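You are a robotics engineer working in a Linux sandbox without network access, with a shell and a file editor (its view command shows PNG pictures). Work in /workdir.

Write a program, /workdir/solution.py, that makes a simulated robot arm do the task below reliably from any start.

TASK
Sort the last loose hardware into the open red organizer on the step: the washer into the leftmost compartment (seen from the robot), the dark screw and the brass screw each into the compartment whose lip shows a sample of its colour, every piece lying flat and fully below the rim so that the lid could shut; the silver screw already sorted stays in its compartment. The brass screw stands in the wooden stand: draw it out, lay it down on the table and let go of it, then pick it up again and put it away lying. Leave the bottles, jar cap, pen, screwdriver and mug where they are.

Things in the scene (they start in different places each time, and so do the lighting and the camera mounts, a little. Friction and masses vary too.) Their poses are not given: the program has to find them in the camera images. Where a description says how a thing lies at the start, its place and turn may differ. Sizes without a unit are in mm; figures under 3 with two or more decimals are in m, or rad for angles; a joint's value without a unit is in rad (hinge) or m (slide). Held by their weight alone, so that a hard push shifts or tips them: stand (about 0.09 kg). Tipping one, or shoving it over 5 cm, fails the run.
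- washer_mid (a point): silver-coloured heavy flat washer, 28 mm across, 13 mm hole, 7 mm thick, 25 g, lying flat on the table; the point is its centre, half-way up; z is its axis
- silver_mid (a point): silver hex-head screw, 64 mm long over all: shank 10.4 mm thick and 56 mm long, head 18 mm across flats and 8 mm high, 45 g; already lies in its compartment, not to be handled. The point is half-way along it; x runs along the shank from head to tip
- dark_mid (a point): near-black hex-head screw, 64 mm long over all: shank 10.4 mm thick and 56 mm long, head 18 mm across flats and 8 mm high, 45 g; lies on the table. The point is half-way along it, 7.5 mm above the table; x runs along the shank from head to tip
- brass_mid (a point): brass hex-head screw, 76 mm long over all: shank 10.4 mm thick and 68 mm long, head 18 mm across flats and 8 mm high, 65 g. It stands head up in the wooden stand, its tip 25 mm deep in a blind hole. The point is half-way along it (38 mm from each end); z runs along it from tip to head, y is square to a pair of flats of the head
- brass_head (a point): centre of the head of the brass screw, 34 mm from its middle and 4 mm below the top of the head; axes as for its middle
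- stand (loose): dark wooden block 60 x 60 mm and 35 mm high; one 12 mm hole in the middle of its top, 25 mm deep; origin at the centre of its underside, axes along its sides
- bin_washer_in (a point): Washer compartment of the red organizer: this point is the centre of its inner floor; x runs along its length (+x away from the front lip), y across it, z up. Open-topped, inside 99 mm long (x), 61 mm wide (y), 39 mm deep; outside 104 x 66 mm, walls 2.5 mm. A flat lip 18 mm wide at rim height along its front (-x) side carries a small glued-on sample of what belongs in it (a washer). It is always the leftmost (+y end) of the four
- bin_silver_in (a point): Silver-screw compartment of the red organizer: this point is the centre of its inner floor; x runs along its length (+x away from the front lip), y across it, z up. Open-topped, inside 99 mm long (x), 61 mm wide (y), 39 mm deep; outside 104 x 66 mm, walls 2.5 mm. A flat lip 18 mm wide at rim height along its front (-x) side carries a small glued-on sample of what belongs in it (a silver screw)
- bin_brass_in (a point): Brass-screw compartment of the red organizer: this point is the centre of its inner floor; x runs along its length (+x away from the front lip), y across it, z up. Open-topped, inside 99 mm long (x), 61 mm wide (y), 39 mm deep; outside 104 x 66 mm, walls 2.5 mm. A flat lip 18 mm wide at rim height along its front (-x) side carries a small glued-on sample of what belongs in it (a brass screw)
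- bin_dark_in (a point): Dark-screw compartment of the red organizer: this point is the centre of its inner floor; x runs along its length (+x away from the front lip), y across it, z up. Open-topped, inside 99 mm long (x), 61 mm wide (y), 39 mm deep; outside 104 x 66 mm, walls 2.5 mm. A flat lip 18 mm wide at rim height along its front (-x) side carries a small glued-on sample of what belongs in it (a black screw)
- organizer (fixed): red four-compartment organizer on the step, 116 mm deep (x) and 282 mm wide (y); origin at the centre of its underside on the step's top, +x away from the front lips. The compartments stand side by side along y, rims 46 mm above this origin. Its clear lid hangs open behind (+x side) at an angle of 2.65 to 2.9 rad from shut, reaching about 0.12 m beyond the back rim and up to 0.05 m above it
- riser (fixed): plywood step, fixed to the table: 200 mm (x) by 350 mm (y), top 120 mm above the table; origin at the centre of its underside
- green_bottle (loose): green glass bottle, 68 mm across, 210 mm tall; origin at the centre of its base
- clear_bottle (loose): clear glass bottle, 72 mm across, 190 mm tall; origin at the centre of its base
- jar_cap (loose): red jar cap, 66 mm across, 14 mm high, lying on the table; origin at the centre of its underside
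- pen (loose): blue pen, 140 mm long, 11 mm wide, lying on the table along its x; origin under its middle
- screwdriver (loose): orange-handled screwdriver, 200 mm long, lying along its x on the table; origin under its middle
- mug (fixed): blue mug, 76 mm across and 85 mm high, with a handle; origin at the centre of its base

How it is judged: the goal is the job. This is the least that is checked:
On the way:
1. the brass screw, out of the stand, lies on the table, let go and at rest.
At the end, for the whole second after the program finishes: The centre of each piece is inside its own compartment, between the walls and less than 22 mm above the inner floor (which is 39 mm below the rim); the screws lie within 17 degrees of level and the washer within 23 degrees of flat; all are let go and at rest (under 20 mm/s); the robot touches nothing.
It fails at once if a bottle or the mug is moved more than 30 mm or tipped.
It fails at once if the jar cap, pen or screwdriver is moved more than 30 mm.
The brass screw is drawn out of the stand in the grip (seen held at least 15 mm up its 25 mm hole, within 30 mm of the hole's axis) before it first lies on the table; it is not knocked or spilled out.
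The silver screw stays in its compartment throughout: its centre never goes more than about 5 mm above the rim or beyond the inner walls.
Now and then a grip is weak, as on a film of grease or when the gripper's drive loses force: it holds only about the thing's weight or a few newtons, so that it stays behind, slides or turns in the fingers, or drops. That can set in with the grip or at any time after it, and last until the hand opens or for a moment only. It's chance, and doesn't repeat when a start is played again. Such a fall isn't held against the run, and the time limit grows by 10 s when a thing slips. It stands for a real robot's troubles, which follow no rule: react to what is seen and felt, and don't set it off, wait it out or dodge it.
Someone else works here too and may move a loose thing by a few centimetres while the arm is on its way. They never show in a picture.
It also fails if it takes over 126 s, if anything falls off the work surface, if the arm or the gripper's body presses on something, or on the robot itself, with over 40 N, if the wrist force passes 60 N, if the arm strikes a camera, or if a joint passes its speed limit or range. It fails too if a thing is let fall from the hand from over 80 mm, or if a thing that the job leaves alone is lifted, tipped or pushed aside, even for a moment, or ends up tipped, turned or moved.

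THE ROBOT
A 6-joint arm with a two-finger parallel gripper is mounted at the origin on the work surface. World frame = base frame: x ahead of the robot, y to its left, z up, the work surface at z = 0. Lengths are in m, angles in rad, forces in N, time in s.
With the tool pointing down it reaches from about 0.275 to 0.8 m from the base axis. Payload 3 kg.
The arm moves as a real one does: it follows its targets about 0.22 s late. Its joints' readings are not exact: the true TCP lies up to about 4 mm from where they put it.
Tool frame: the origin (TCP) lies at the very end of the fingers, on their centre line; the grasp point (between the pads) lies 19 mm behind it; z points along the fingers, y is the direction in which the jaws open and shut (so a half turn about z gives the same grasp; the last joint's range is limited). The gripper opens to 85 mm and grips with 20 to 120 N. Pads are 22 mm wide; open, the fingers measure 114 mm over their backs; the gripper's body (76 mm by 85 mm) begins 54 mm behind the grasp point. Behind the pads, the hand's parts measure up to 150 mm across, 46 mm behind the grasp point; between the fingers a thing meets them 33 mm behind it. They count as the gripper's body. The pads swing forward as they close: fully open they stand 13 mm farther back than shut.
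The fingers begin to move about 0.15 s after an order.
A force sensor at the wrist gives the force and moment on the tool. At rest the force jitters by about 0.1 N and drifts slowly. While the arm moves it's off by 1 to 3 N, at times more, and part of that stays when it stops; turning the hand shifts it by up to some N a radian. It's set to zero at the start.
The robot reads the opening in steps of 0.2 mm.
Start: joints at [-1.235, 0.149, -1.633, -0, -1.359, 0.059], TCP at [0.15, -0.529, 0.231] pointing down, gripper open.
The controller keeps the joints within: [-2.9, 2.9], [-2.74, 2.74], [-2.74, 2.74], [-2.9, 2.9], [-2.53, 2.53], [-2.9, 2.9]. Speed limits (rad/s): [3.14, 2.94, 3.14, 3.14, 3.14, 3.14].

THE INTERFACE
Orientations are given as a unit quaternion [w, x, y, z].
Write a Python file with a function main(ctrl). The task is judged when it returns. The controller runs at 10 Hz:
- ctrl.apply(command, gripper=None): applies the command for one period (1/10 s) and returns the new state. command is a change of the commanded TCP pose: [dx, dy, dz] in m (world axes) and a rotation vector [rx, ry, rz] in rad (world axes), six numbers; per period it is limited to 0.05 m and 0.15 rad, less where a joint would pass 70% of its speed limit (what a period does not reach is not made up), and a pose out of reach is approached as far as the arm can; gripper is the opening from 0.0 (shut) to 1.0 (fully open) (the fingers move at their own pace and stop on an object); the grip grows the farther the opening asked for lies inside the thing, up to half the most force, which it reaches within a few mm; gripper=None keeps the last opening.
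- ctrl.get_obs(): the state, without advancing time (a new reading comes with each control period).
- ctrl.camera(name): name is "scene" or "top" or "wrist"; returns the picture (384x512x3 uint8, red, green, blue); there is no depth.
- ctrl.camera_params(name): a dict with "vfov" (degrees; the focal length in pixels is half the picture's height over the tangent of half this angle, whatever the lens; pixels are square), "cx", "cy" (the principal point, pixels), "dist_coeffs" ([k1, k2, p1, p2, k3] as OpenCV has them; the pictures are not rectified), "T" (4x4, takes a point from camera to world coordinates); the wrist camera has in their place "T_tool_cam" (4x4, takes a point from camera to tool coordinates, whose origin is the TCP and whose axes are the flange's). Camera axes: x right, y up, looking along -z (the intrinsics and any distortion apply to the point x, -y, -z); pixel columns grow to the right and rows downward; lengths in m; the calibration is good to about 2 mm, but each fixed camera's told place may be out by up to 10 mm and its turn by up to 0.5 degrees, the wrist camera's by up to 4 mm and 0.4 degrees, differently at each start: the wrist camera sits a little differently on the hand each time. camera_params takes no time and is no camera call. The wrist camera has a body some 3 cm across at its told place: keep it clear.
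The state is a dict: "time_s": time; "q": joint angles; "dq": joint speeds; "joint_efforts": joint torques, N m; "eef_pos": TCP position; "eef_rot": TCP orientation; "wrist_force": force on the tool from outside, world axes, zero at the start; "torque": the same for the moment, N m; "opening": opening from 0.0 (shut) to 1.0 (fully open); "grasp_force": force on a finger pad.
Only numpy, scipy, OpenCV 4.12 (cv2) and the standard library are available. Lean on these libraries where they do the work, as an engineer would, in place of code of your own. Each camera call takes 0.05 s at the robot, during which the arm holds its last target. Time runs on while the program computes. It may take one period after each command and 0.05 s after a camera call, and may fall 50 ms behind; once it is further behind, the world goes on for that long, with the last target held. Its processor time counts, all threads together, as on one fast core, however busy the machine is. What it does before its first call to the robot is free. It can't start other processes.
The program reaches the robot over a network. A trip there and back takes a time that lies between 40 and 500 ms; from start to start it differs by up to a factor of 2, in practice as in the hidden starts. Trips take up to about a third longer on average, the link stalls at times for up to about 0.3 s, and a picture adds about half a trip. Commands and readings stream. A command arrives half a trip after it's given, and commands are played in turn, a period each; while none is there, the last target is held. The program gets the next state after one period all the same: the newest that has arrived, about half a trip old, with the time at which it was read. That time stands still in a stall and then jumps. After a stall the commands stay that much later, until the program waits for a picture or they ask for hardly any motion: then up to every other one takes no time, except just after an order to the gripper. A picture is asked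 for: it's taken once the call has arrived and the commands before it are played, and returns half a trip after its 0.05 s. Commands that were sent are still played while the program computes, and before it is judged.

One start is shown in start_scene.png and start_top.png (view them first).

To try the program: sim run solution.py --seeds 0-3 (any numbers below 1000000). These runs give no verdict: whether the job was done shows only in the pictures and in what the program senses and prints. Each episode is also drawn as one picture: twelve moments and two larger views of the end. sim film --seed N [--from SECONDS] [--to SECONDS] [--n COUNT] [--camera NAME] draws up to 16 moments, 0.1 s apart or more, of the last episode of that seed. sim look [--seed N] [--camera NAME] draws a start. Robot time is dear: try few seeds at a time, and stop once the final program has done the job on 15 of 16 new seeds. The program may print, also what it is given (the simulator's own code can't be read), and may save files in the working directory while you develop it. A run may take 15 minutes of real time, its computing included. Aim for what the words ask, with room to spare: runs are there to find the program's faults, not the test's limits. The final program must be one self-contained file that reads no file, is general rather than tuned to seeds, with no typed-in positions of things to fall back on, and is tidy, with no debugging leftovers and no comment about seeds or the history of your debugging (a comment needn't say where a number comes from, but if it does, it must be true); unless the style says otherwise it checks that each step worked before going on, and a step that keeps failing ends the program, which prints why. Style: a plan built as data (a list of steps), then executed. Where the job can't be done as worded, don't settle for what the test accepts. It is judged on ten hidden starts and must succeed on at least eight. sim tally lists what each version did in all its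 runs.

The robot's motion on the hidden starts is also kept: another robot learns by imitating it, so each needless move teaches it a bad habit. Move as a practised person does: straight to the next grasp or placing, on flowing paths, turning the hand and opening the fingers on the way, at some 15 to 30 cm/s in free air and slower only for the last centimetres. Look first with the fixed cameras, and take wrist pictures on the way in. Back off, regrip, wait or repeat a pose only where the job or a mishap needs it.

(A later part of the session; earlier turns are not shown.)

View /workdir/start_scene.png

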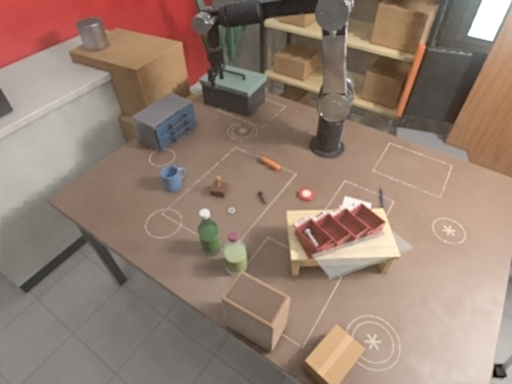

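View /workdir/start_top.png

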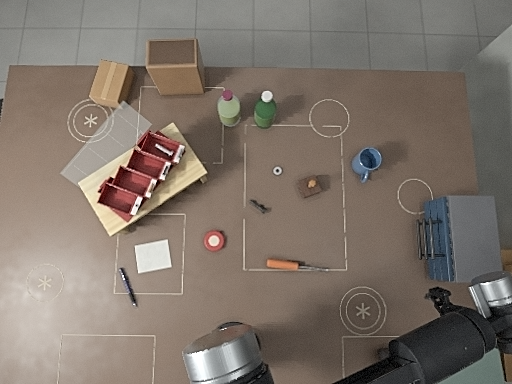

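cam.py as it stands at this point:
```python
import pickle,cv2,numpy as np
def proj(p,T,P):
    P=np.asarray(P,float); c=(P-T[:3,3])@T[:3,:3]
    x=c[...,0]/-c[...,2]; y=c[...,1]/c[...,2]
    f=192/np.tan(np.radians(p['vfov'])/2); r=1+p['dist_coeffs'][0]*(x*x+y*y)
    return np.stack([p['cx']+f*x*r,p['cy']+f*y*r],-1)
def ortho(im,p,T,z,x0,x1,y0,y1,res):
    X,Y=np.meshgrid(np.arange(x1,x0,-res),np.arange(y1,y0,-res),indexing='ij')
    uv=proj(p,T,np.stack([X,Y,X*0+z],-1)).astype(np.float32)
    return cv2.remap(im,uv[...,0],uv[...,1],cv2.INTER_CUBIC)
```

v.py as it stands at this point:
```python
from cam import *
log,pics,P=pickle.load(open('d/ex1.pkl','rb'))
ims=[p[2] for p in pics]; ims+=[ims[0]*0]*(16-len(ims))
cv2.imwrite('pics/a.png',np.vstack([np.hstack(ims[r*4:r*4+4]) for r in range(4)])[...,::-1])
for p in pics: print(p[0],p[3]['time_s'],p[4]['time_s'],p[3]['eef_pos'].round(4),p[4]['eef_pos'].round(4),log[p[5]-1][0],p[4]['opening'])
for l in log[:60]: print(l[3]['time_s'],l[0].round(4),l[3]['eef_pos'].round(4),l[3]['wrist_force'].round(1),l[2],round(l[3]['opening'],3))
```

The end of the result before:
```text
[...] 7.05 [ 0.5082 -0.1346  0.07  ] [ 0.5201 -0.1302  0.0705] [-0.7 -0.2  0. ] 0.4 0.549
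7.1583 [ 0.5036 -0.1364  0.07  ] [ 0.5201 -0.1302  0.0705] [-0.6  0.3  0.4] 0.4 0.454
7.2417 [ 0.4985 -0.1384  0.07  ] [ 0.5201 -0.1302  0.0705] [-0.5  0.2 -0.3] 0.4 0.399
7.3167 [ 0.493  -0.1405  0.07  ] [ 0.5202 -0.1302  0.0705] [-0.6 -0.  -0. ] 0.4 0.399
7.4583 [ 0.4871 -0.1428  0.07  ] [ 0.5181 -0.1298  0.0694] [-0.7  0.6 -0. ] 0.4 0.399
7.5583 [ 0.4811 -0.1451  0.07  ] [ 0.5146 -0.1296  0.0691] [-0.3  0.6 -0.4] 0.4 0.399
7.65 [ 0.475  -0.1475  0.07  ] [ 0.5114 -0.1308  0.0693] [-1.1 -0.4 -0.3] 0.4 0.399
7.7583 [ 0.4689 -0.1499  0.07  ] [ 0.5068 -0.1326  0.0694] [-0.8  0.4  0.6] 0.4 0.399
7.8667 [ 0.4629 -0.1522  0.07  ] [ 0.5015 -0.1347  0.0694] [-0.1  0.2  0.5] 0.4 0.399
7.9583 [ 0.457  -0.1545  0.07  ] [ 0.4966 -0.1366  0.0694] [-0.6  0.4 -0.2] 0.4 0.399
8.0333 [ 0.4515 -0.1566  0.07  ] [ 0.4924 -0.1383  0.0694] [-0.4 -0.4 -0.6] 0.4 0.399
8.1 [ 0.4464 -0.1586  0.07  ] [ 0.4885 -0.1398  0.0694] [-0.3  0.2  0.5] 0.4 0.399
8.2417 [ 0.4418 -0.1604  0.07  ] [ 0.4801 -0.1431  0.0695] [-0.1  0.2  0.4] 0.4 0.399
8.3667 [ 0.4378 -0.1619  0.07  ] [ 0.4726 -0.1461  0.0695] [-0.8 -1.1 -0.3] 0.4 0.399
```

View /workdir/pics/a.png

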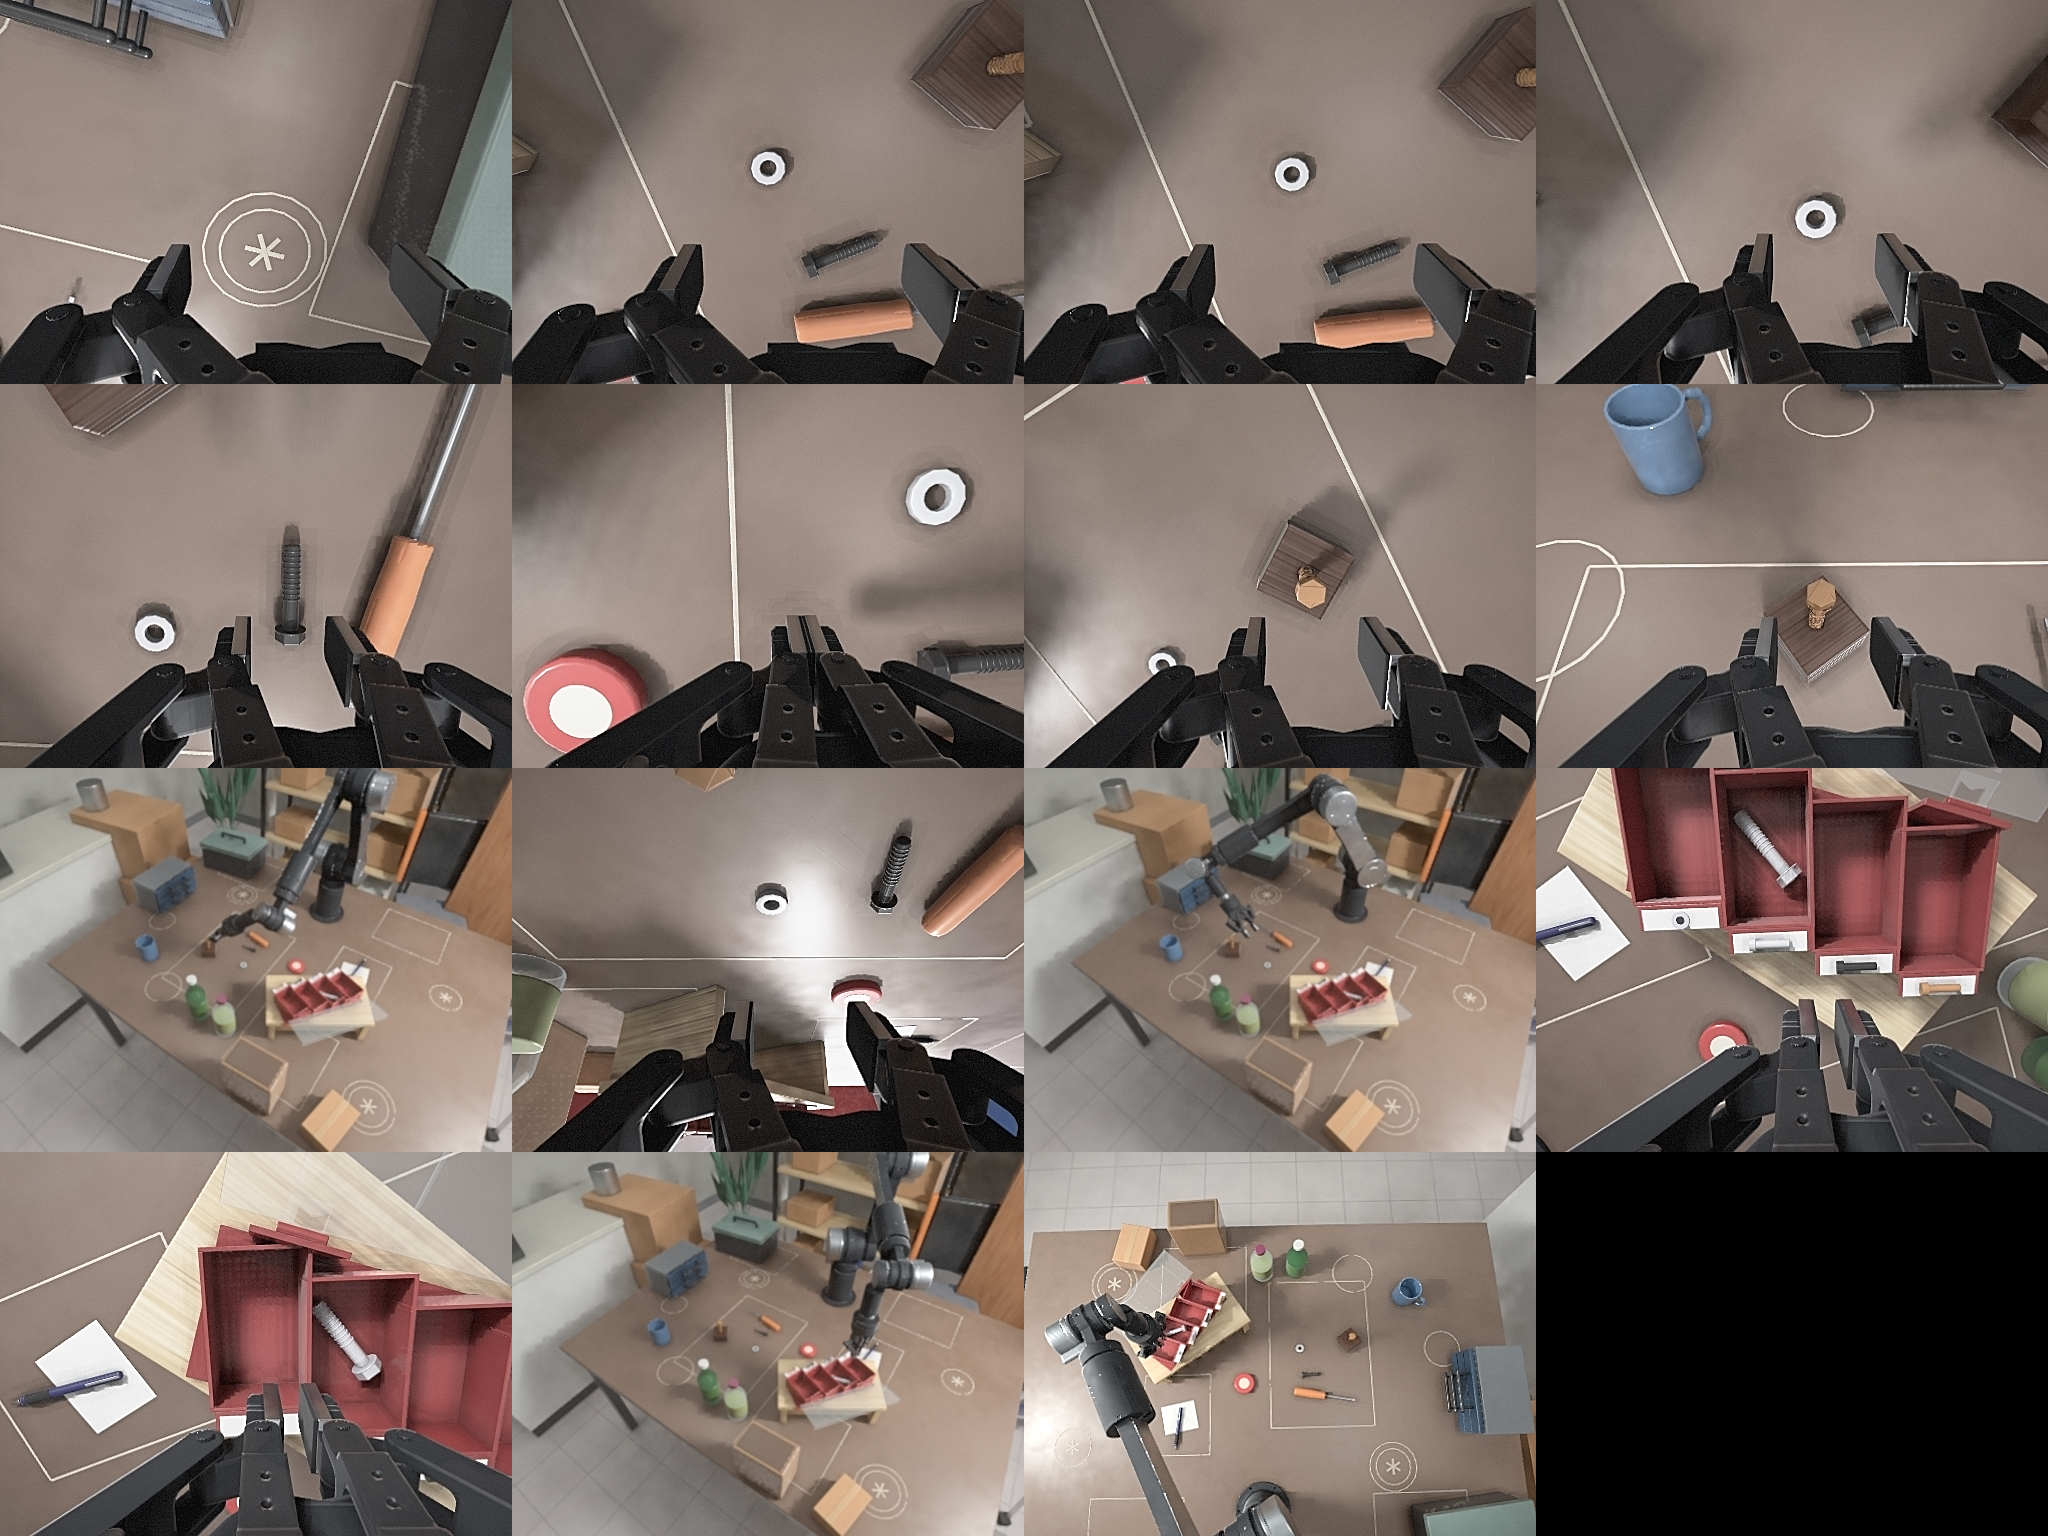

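```bash
cd /workdir; cat > k.py <<'E'
from cam import *
from scipy.spatial.transform import Rotation as Ro
from scipy.optimize import least_squares
log,pics,P=pickle.load(open('d/ex1.pkl','rb'))
Q=np.array([l[3]['q'] for l in log]);X=np.array([l[3]['eef_pos'] for l in log]);R=Ro.from_quat([l[3]['eef_rot'] for l in log],scalar_first=True)
import itertools
best=[]
for s in itertools.product([1,-1],repeat=5):
  for off in range(4):
    r=Ro.from_euler('z',Q[:,0])*Ro.from_euler('y',s[0]*Q[:,1]+s[1]*Q[:,2])*Ro.from_euler('z',s[2]*Q[:,3])*Ro.from_euler('y',s[3]*Q[:,4])*Ro.from_euler('z',s[4]*Q[:,5]+off*np.pi/2)
    best.append(((r.inv()*R).magnitude().max(),s,off))
print(sorted(best)[:3]);_,s,off=min(best)
R1=Ro.from_euler('z',Q[:,0]);R2=R1*Ro.from_euler('y',s[0]*Q[:,1]);R3=R2*Ro.from_euler('y',s[1]*Q[:,2]);R4=R3*Ro.from_euler('z',s[2]*Q[:,3]);R5=R4*Ro.from_euler('y',s[3]*Q[:,4])
cols=[(R1,2),(R1,0),(R1,1),(R2,2),(R2,0),(R3,2),(R3,0),(R4,1),(R5,2),(R5,0)]
A=np.stack([r.as_matrix()[:,:,k].ravel() for r,k in cols],1);x=np.linalg.lstsq(A,X.ravel(),rcond=None)[0];print(x.round(4),abs(A@x-X.ravel()).max())
for p in pics: print(p[0],p[4]['q'].round(2))
def Tw(o):
    T=np.eye(4);T[:3,:3]=Ro.from_quat(o['eef_rot'],scalar_first=True).as_matrix();T[:3,3]=o['eef_pos'];return T@P['wrist']['T_tool_cam']
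d={p[0]:p for p in pics}
a=ortho(d['org'][2],P['wrist'],Tw(d['org'][4]),.166,.42,.72,.05,.4,.0004)
b=ortho(d['org2'][2],P['wrist'],Tw(d['org2'][4]),.166,.42,.72,.05,.4,.0004)
cv2.imwrite('pics/a.png',np.hstack([a,b])[...,::-1])
cv2.imwrite('pics/b.png',np.vstack([np.hstack([cv2.resize(d[k][2][170:340,170:426],None,fx=3.5,fy=3.5,interpolation=cv2.INTER_CUBIC) for k in r]) for r in (('still','washer'),('shut','stand45'))])[...,::-1])
E
python3 k.py
```

View /workdir/pics/a.png

View /workdir/pics/b.png

```text
[(np.float64(2.458404920609352e-10), (1, -1, 1, -1, 1), 2), (np.float64(0.8363182891912511), (1, 1, -1, 1, 1), 2), (np.float64(1.0497866612853641), (-1, 1, -1, 1, 1), 2)]
[ 0.283   0.      0.0181  0.3768 -0.      0.5043  0.     -0.0504  0.3186
 -0.    ] 3.58046925441613e-15
start [-1.24  0.15 -1.63  0.   -1.36  0.06]
moving [-0.19  0.16 -1.86  0.   -1.13  0.11]
still [-0.19  0.16 -1.85  0.   -1.13  0.11]
washer [-0.18  0.27 -1.83  0.   -1.04  0.12]
dark [-0.3   0.09 -2.05 -0.   -1.01  1.2 ]
shut [-0.06  0.14 -2.09  0.   -0.92 -0.06]
stand [-0.44  0.37 -1.54  0.   -1.24  0.06]
stand45 [-0.02  0.33 -1.92 -0.92 -1.1   2.07]
s [-0.02  0.33 -1.92 -0.92 -1.1   2.07]
m45 [-0.67  0.59 -1.41  0.59 -1.67  0.8 ]
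s [-0.67  0.59 -1.41  0.59 -1.67  0.8 ]
org [ 0.35  0.2  -1.51  0.   -1.42 -0.84]
org2 [ 0.55  0.2  -1.59  0.   -1.34 -0.65]
s [ 0.55  0.2  -1.59  0.   -1.34 -0.65]
t [ 0.55  0.2  -1.59  0.   -1.34 -0.65]
```

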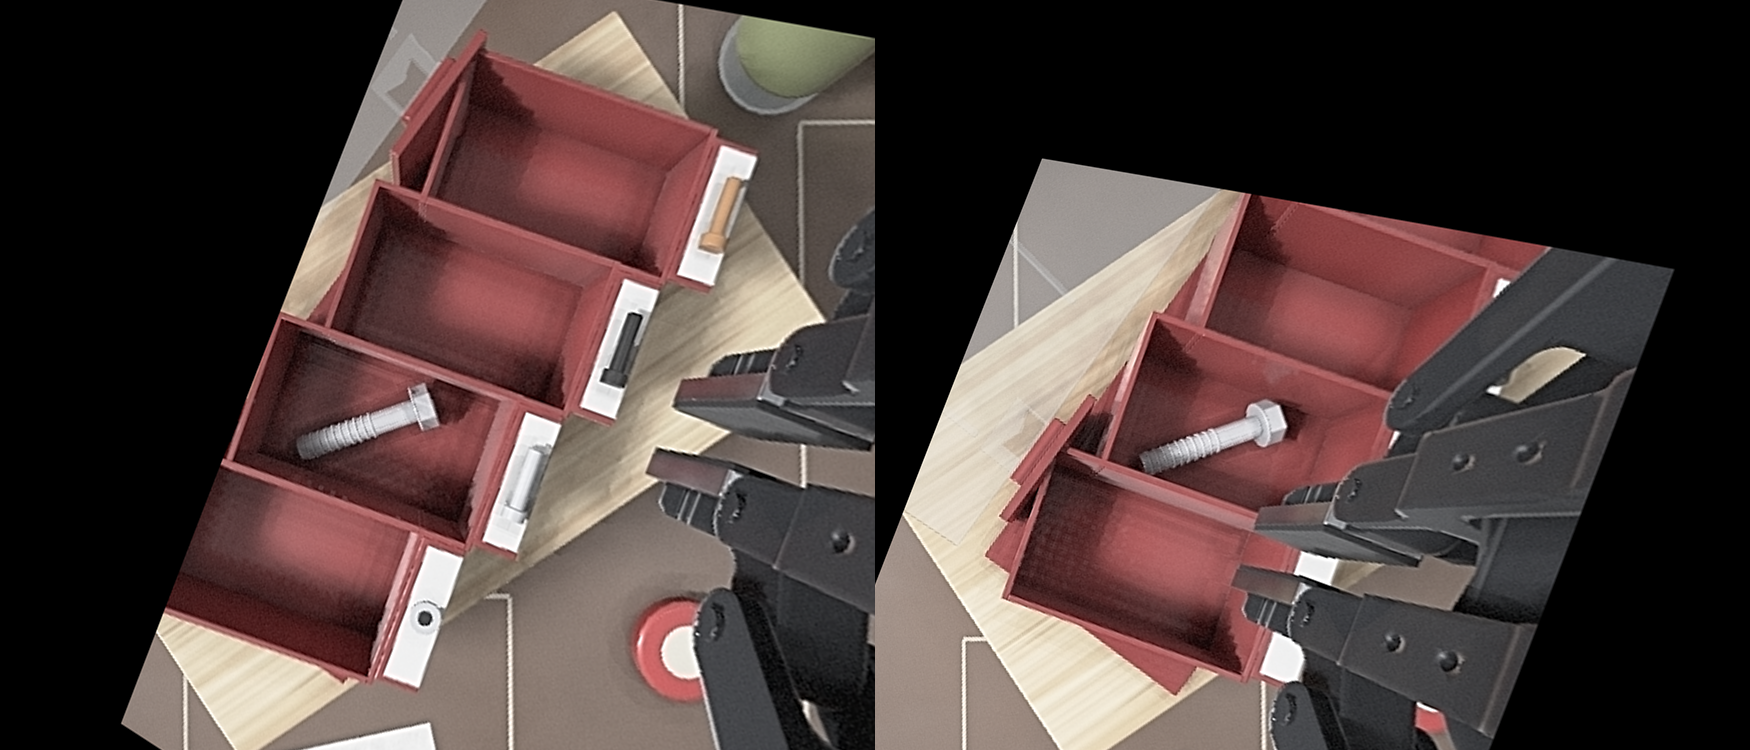

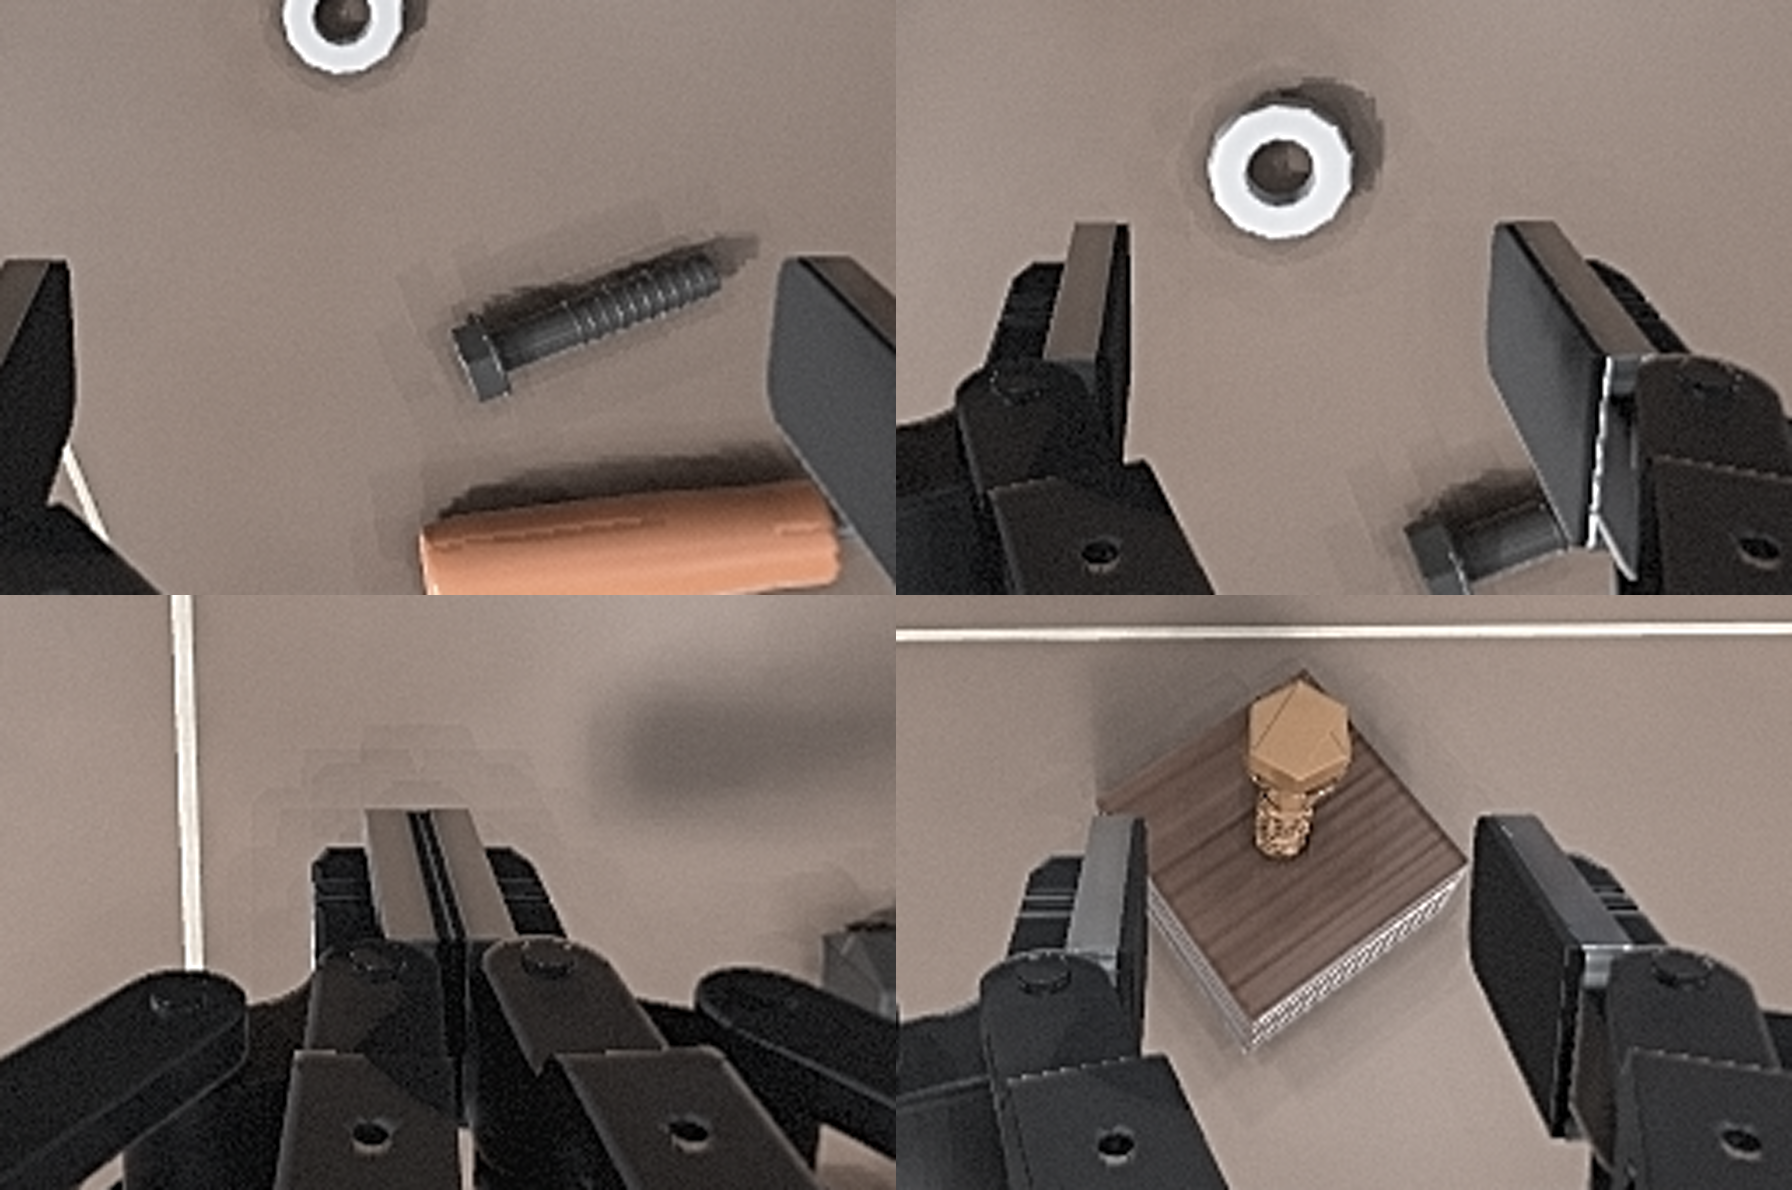

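```bash
cd /workdir; cat > v.py <<'E'
from cam import *
D=[pickle.load(open(f'd/seed{i}.pkl','rb')) for i in (2,6,11,13,7,15)]
rows=[]
for d in D:
    im=ortho(d['top'],d['top_p'],d['top_p']['T'],0,.15,.95,-.65,.6,.0025)
    l=np.log(im.astype(np.float32)+10);a=l[...,0]-l[...,1];b=l[...,1]-l[...,2]
    print(np.median(a),np.median(b),np.median(im))
    a-=np.median(a);b-=np.median(b)
    f=lambda x:cv2.applyColorMap(np.clip(128+x*256,0,255).astype(np.uint8),cv2.COLORMAP_TURBO)
    rows.append(np.hstack([im[...,::-1],f(a),f(b)]))
cv2.imwrite('pics/a.png',np.vstack(rows))
E
python3 v.py
```

View /workdir/pics/a.png

```text
0.1194396 0.089231014 110.0
0.120446205 0.09844017 115.0
0.12470341 0.10648346 128.0
0.111225605 0.08961201 117.0
0.12429762 0.08701134 125.0
0.116259575 0.0979805 127.0
```

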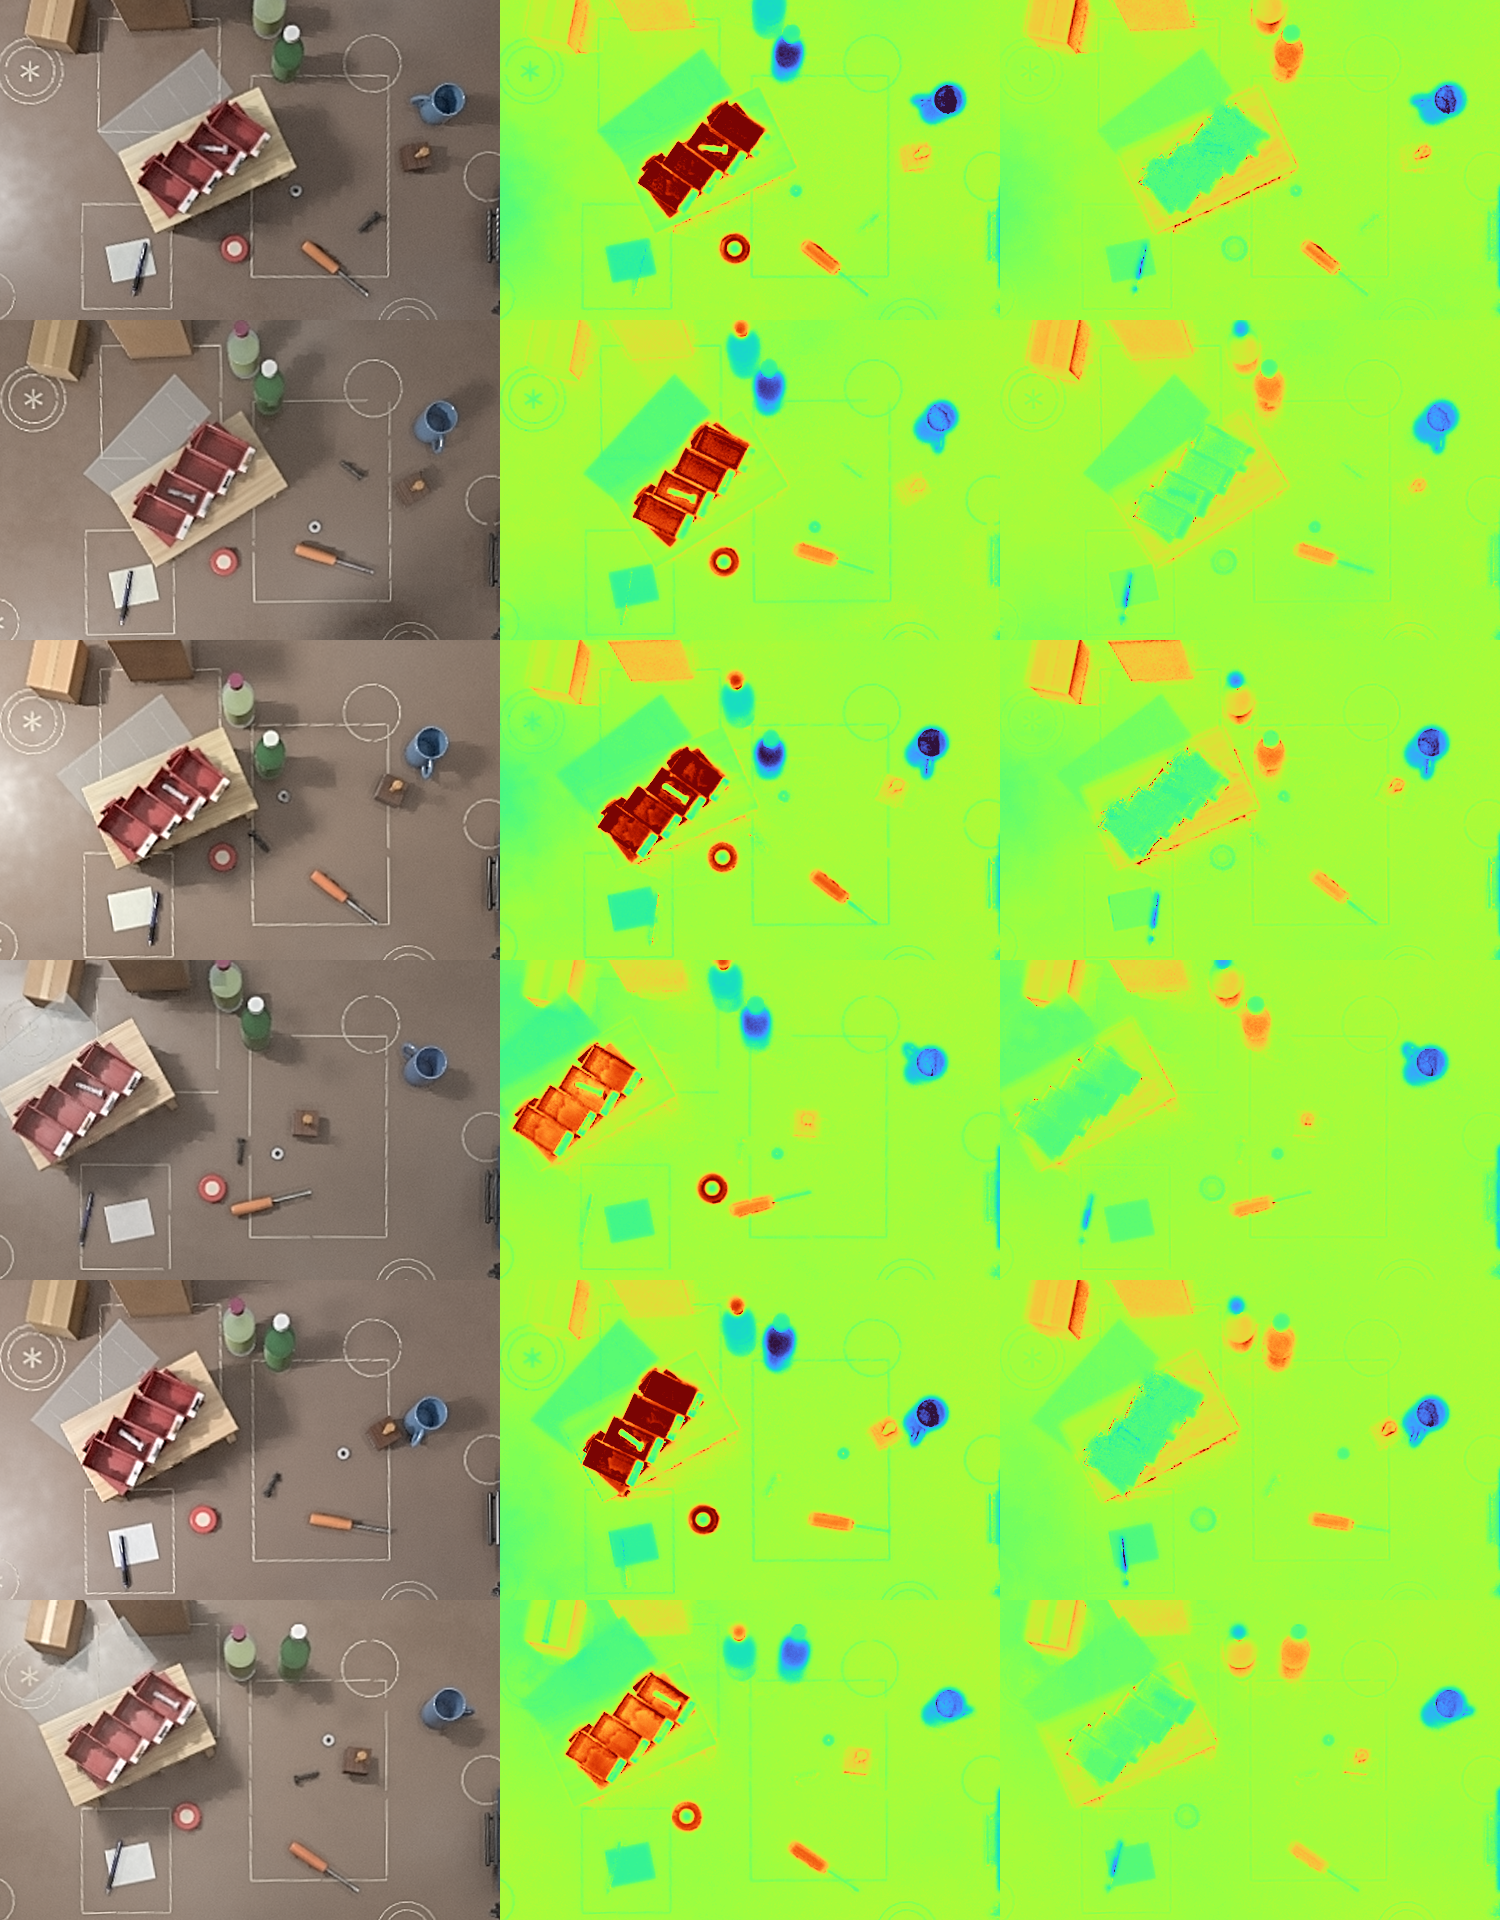

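```bash
cd /workdir; cat > v.py <<'E'
from cam import *
from scipy.spatial.transform import Rotation as Ro
log,pics,P=pickle.load(open('d/ex1.pkl','rb'))
def Tw(o):
    T=np.eye(4);T[:3,:3]=Ro.from_quat(o['eef_rot'],scalar_first=True).as_matrix();T[:3,3]=o['eef_pos'];return T@P['wrist']['T_tool_cam']
d={p[0]:p for p in pics}
F=np.eye(4);F[:3,:3]=Ro.from_euler('z',np.radians(70.3)).as_matrix();F[:3,3]=[.57,.22,0]
out=[]
for k in('org','org2'):
  a=ortho(d[k][2],P['wrist'],np.linalg.inv(F)@Tw(d[k][4]),.166,-.11,.11,-.16,.16,.0002)
  for x in range(-100,110,20): cv2.line(a,(0,(110-x)*5),(15,(110-x)*5),(255,255,0));cv2.putText(a,str(x),(16,(110-x)*5+4),0,.4,(255,255,0))
  out.append(a)
cv2.imwrite('pics/a.png',out[0][...,::-1]);cv2.imwrite('pics/b.png',out[1][...,::-1])
E
python3 v.py
```

View /workdir/pics/a.png

View /workdir/pics/b.png

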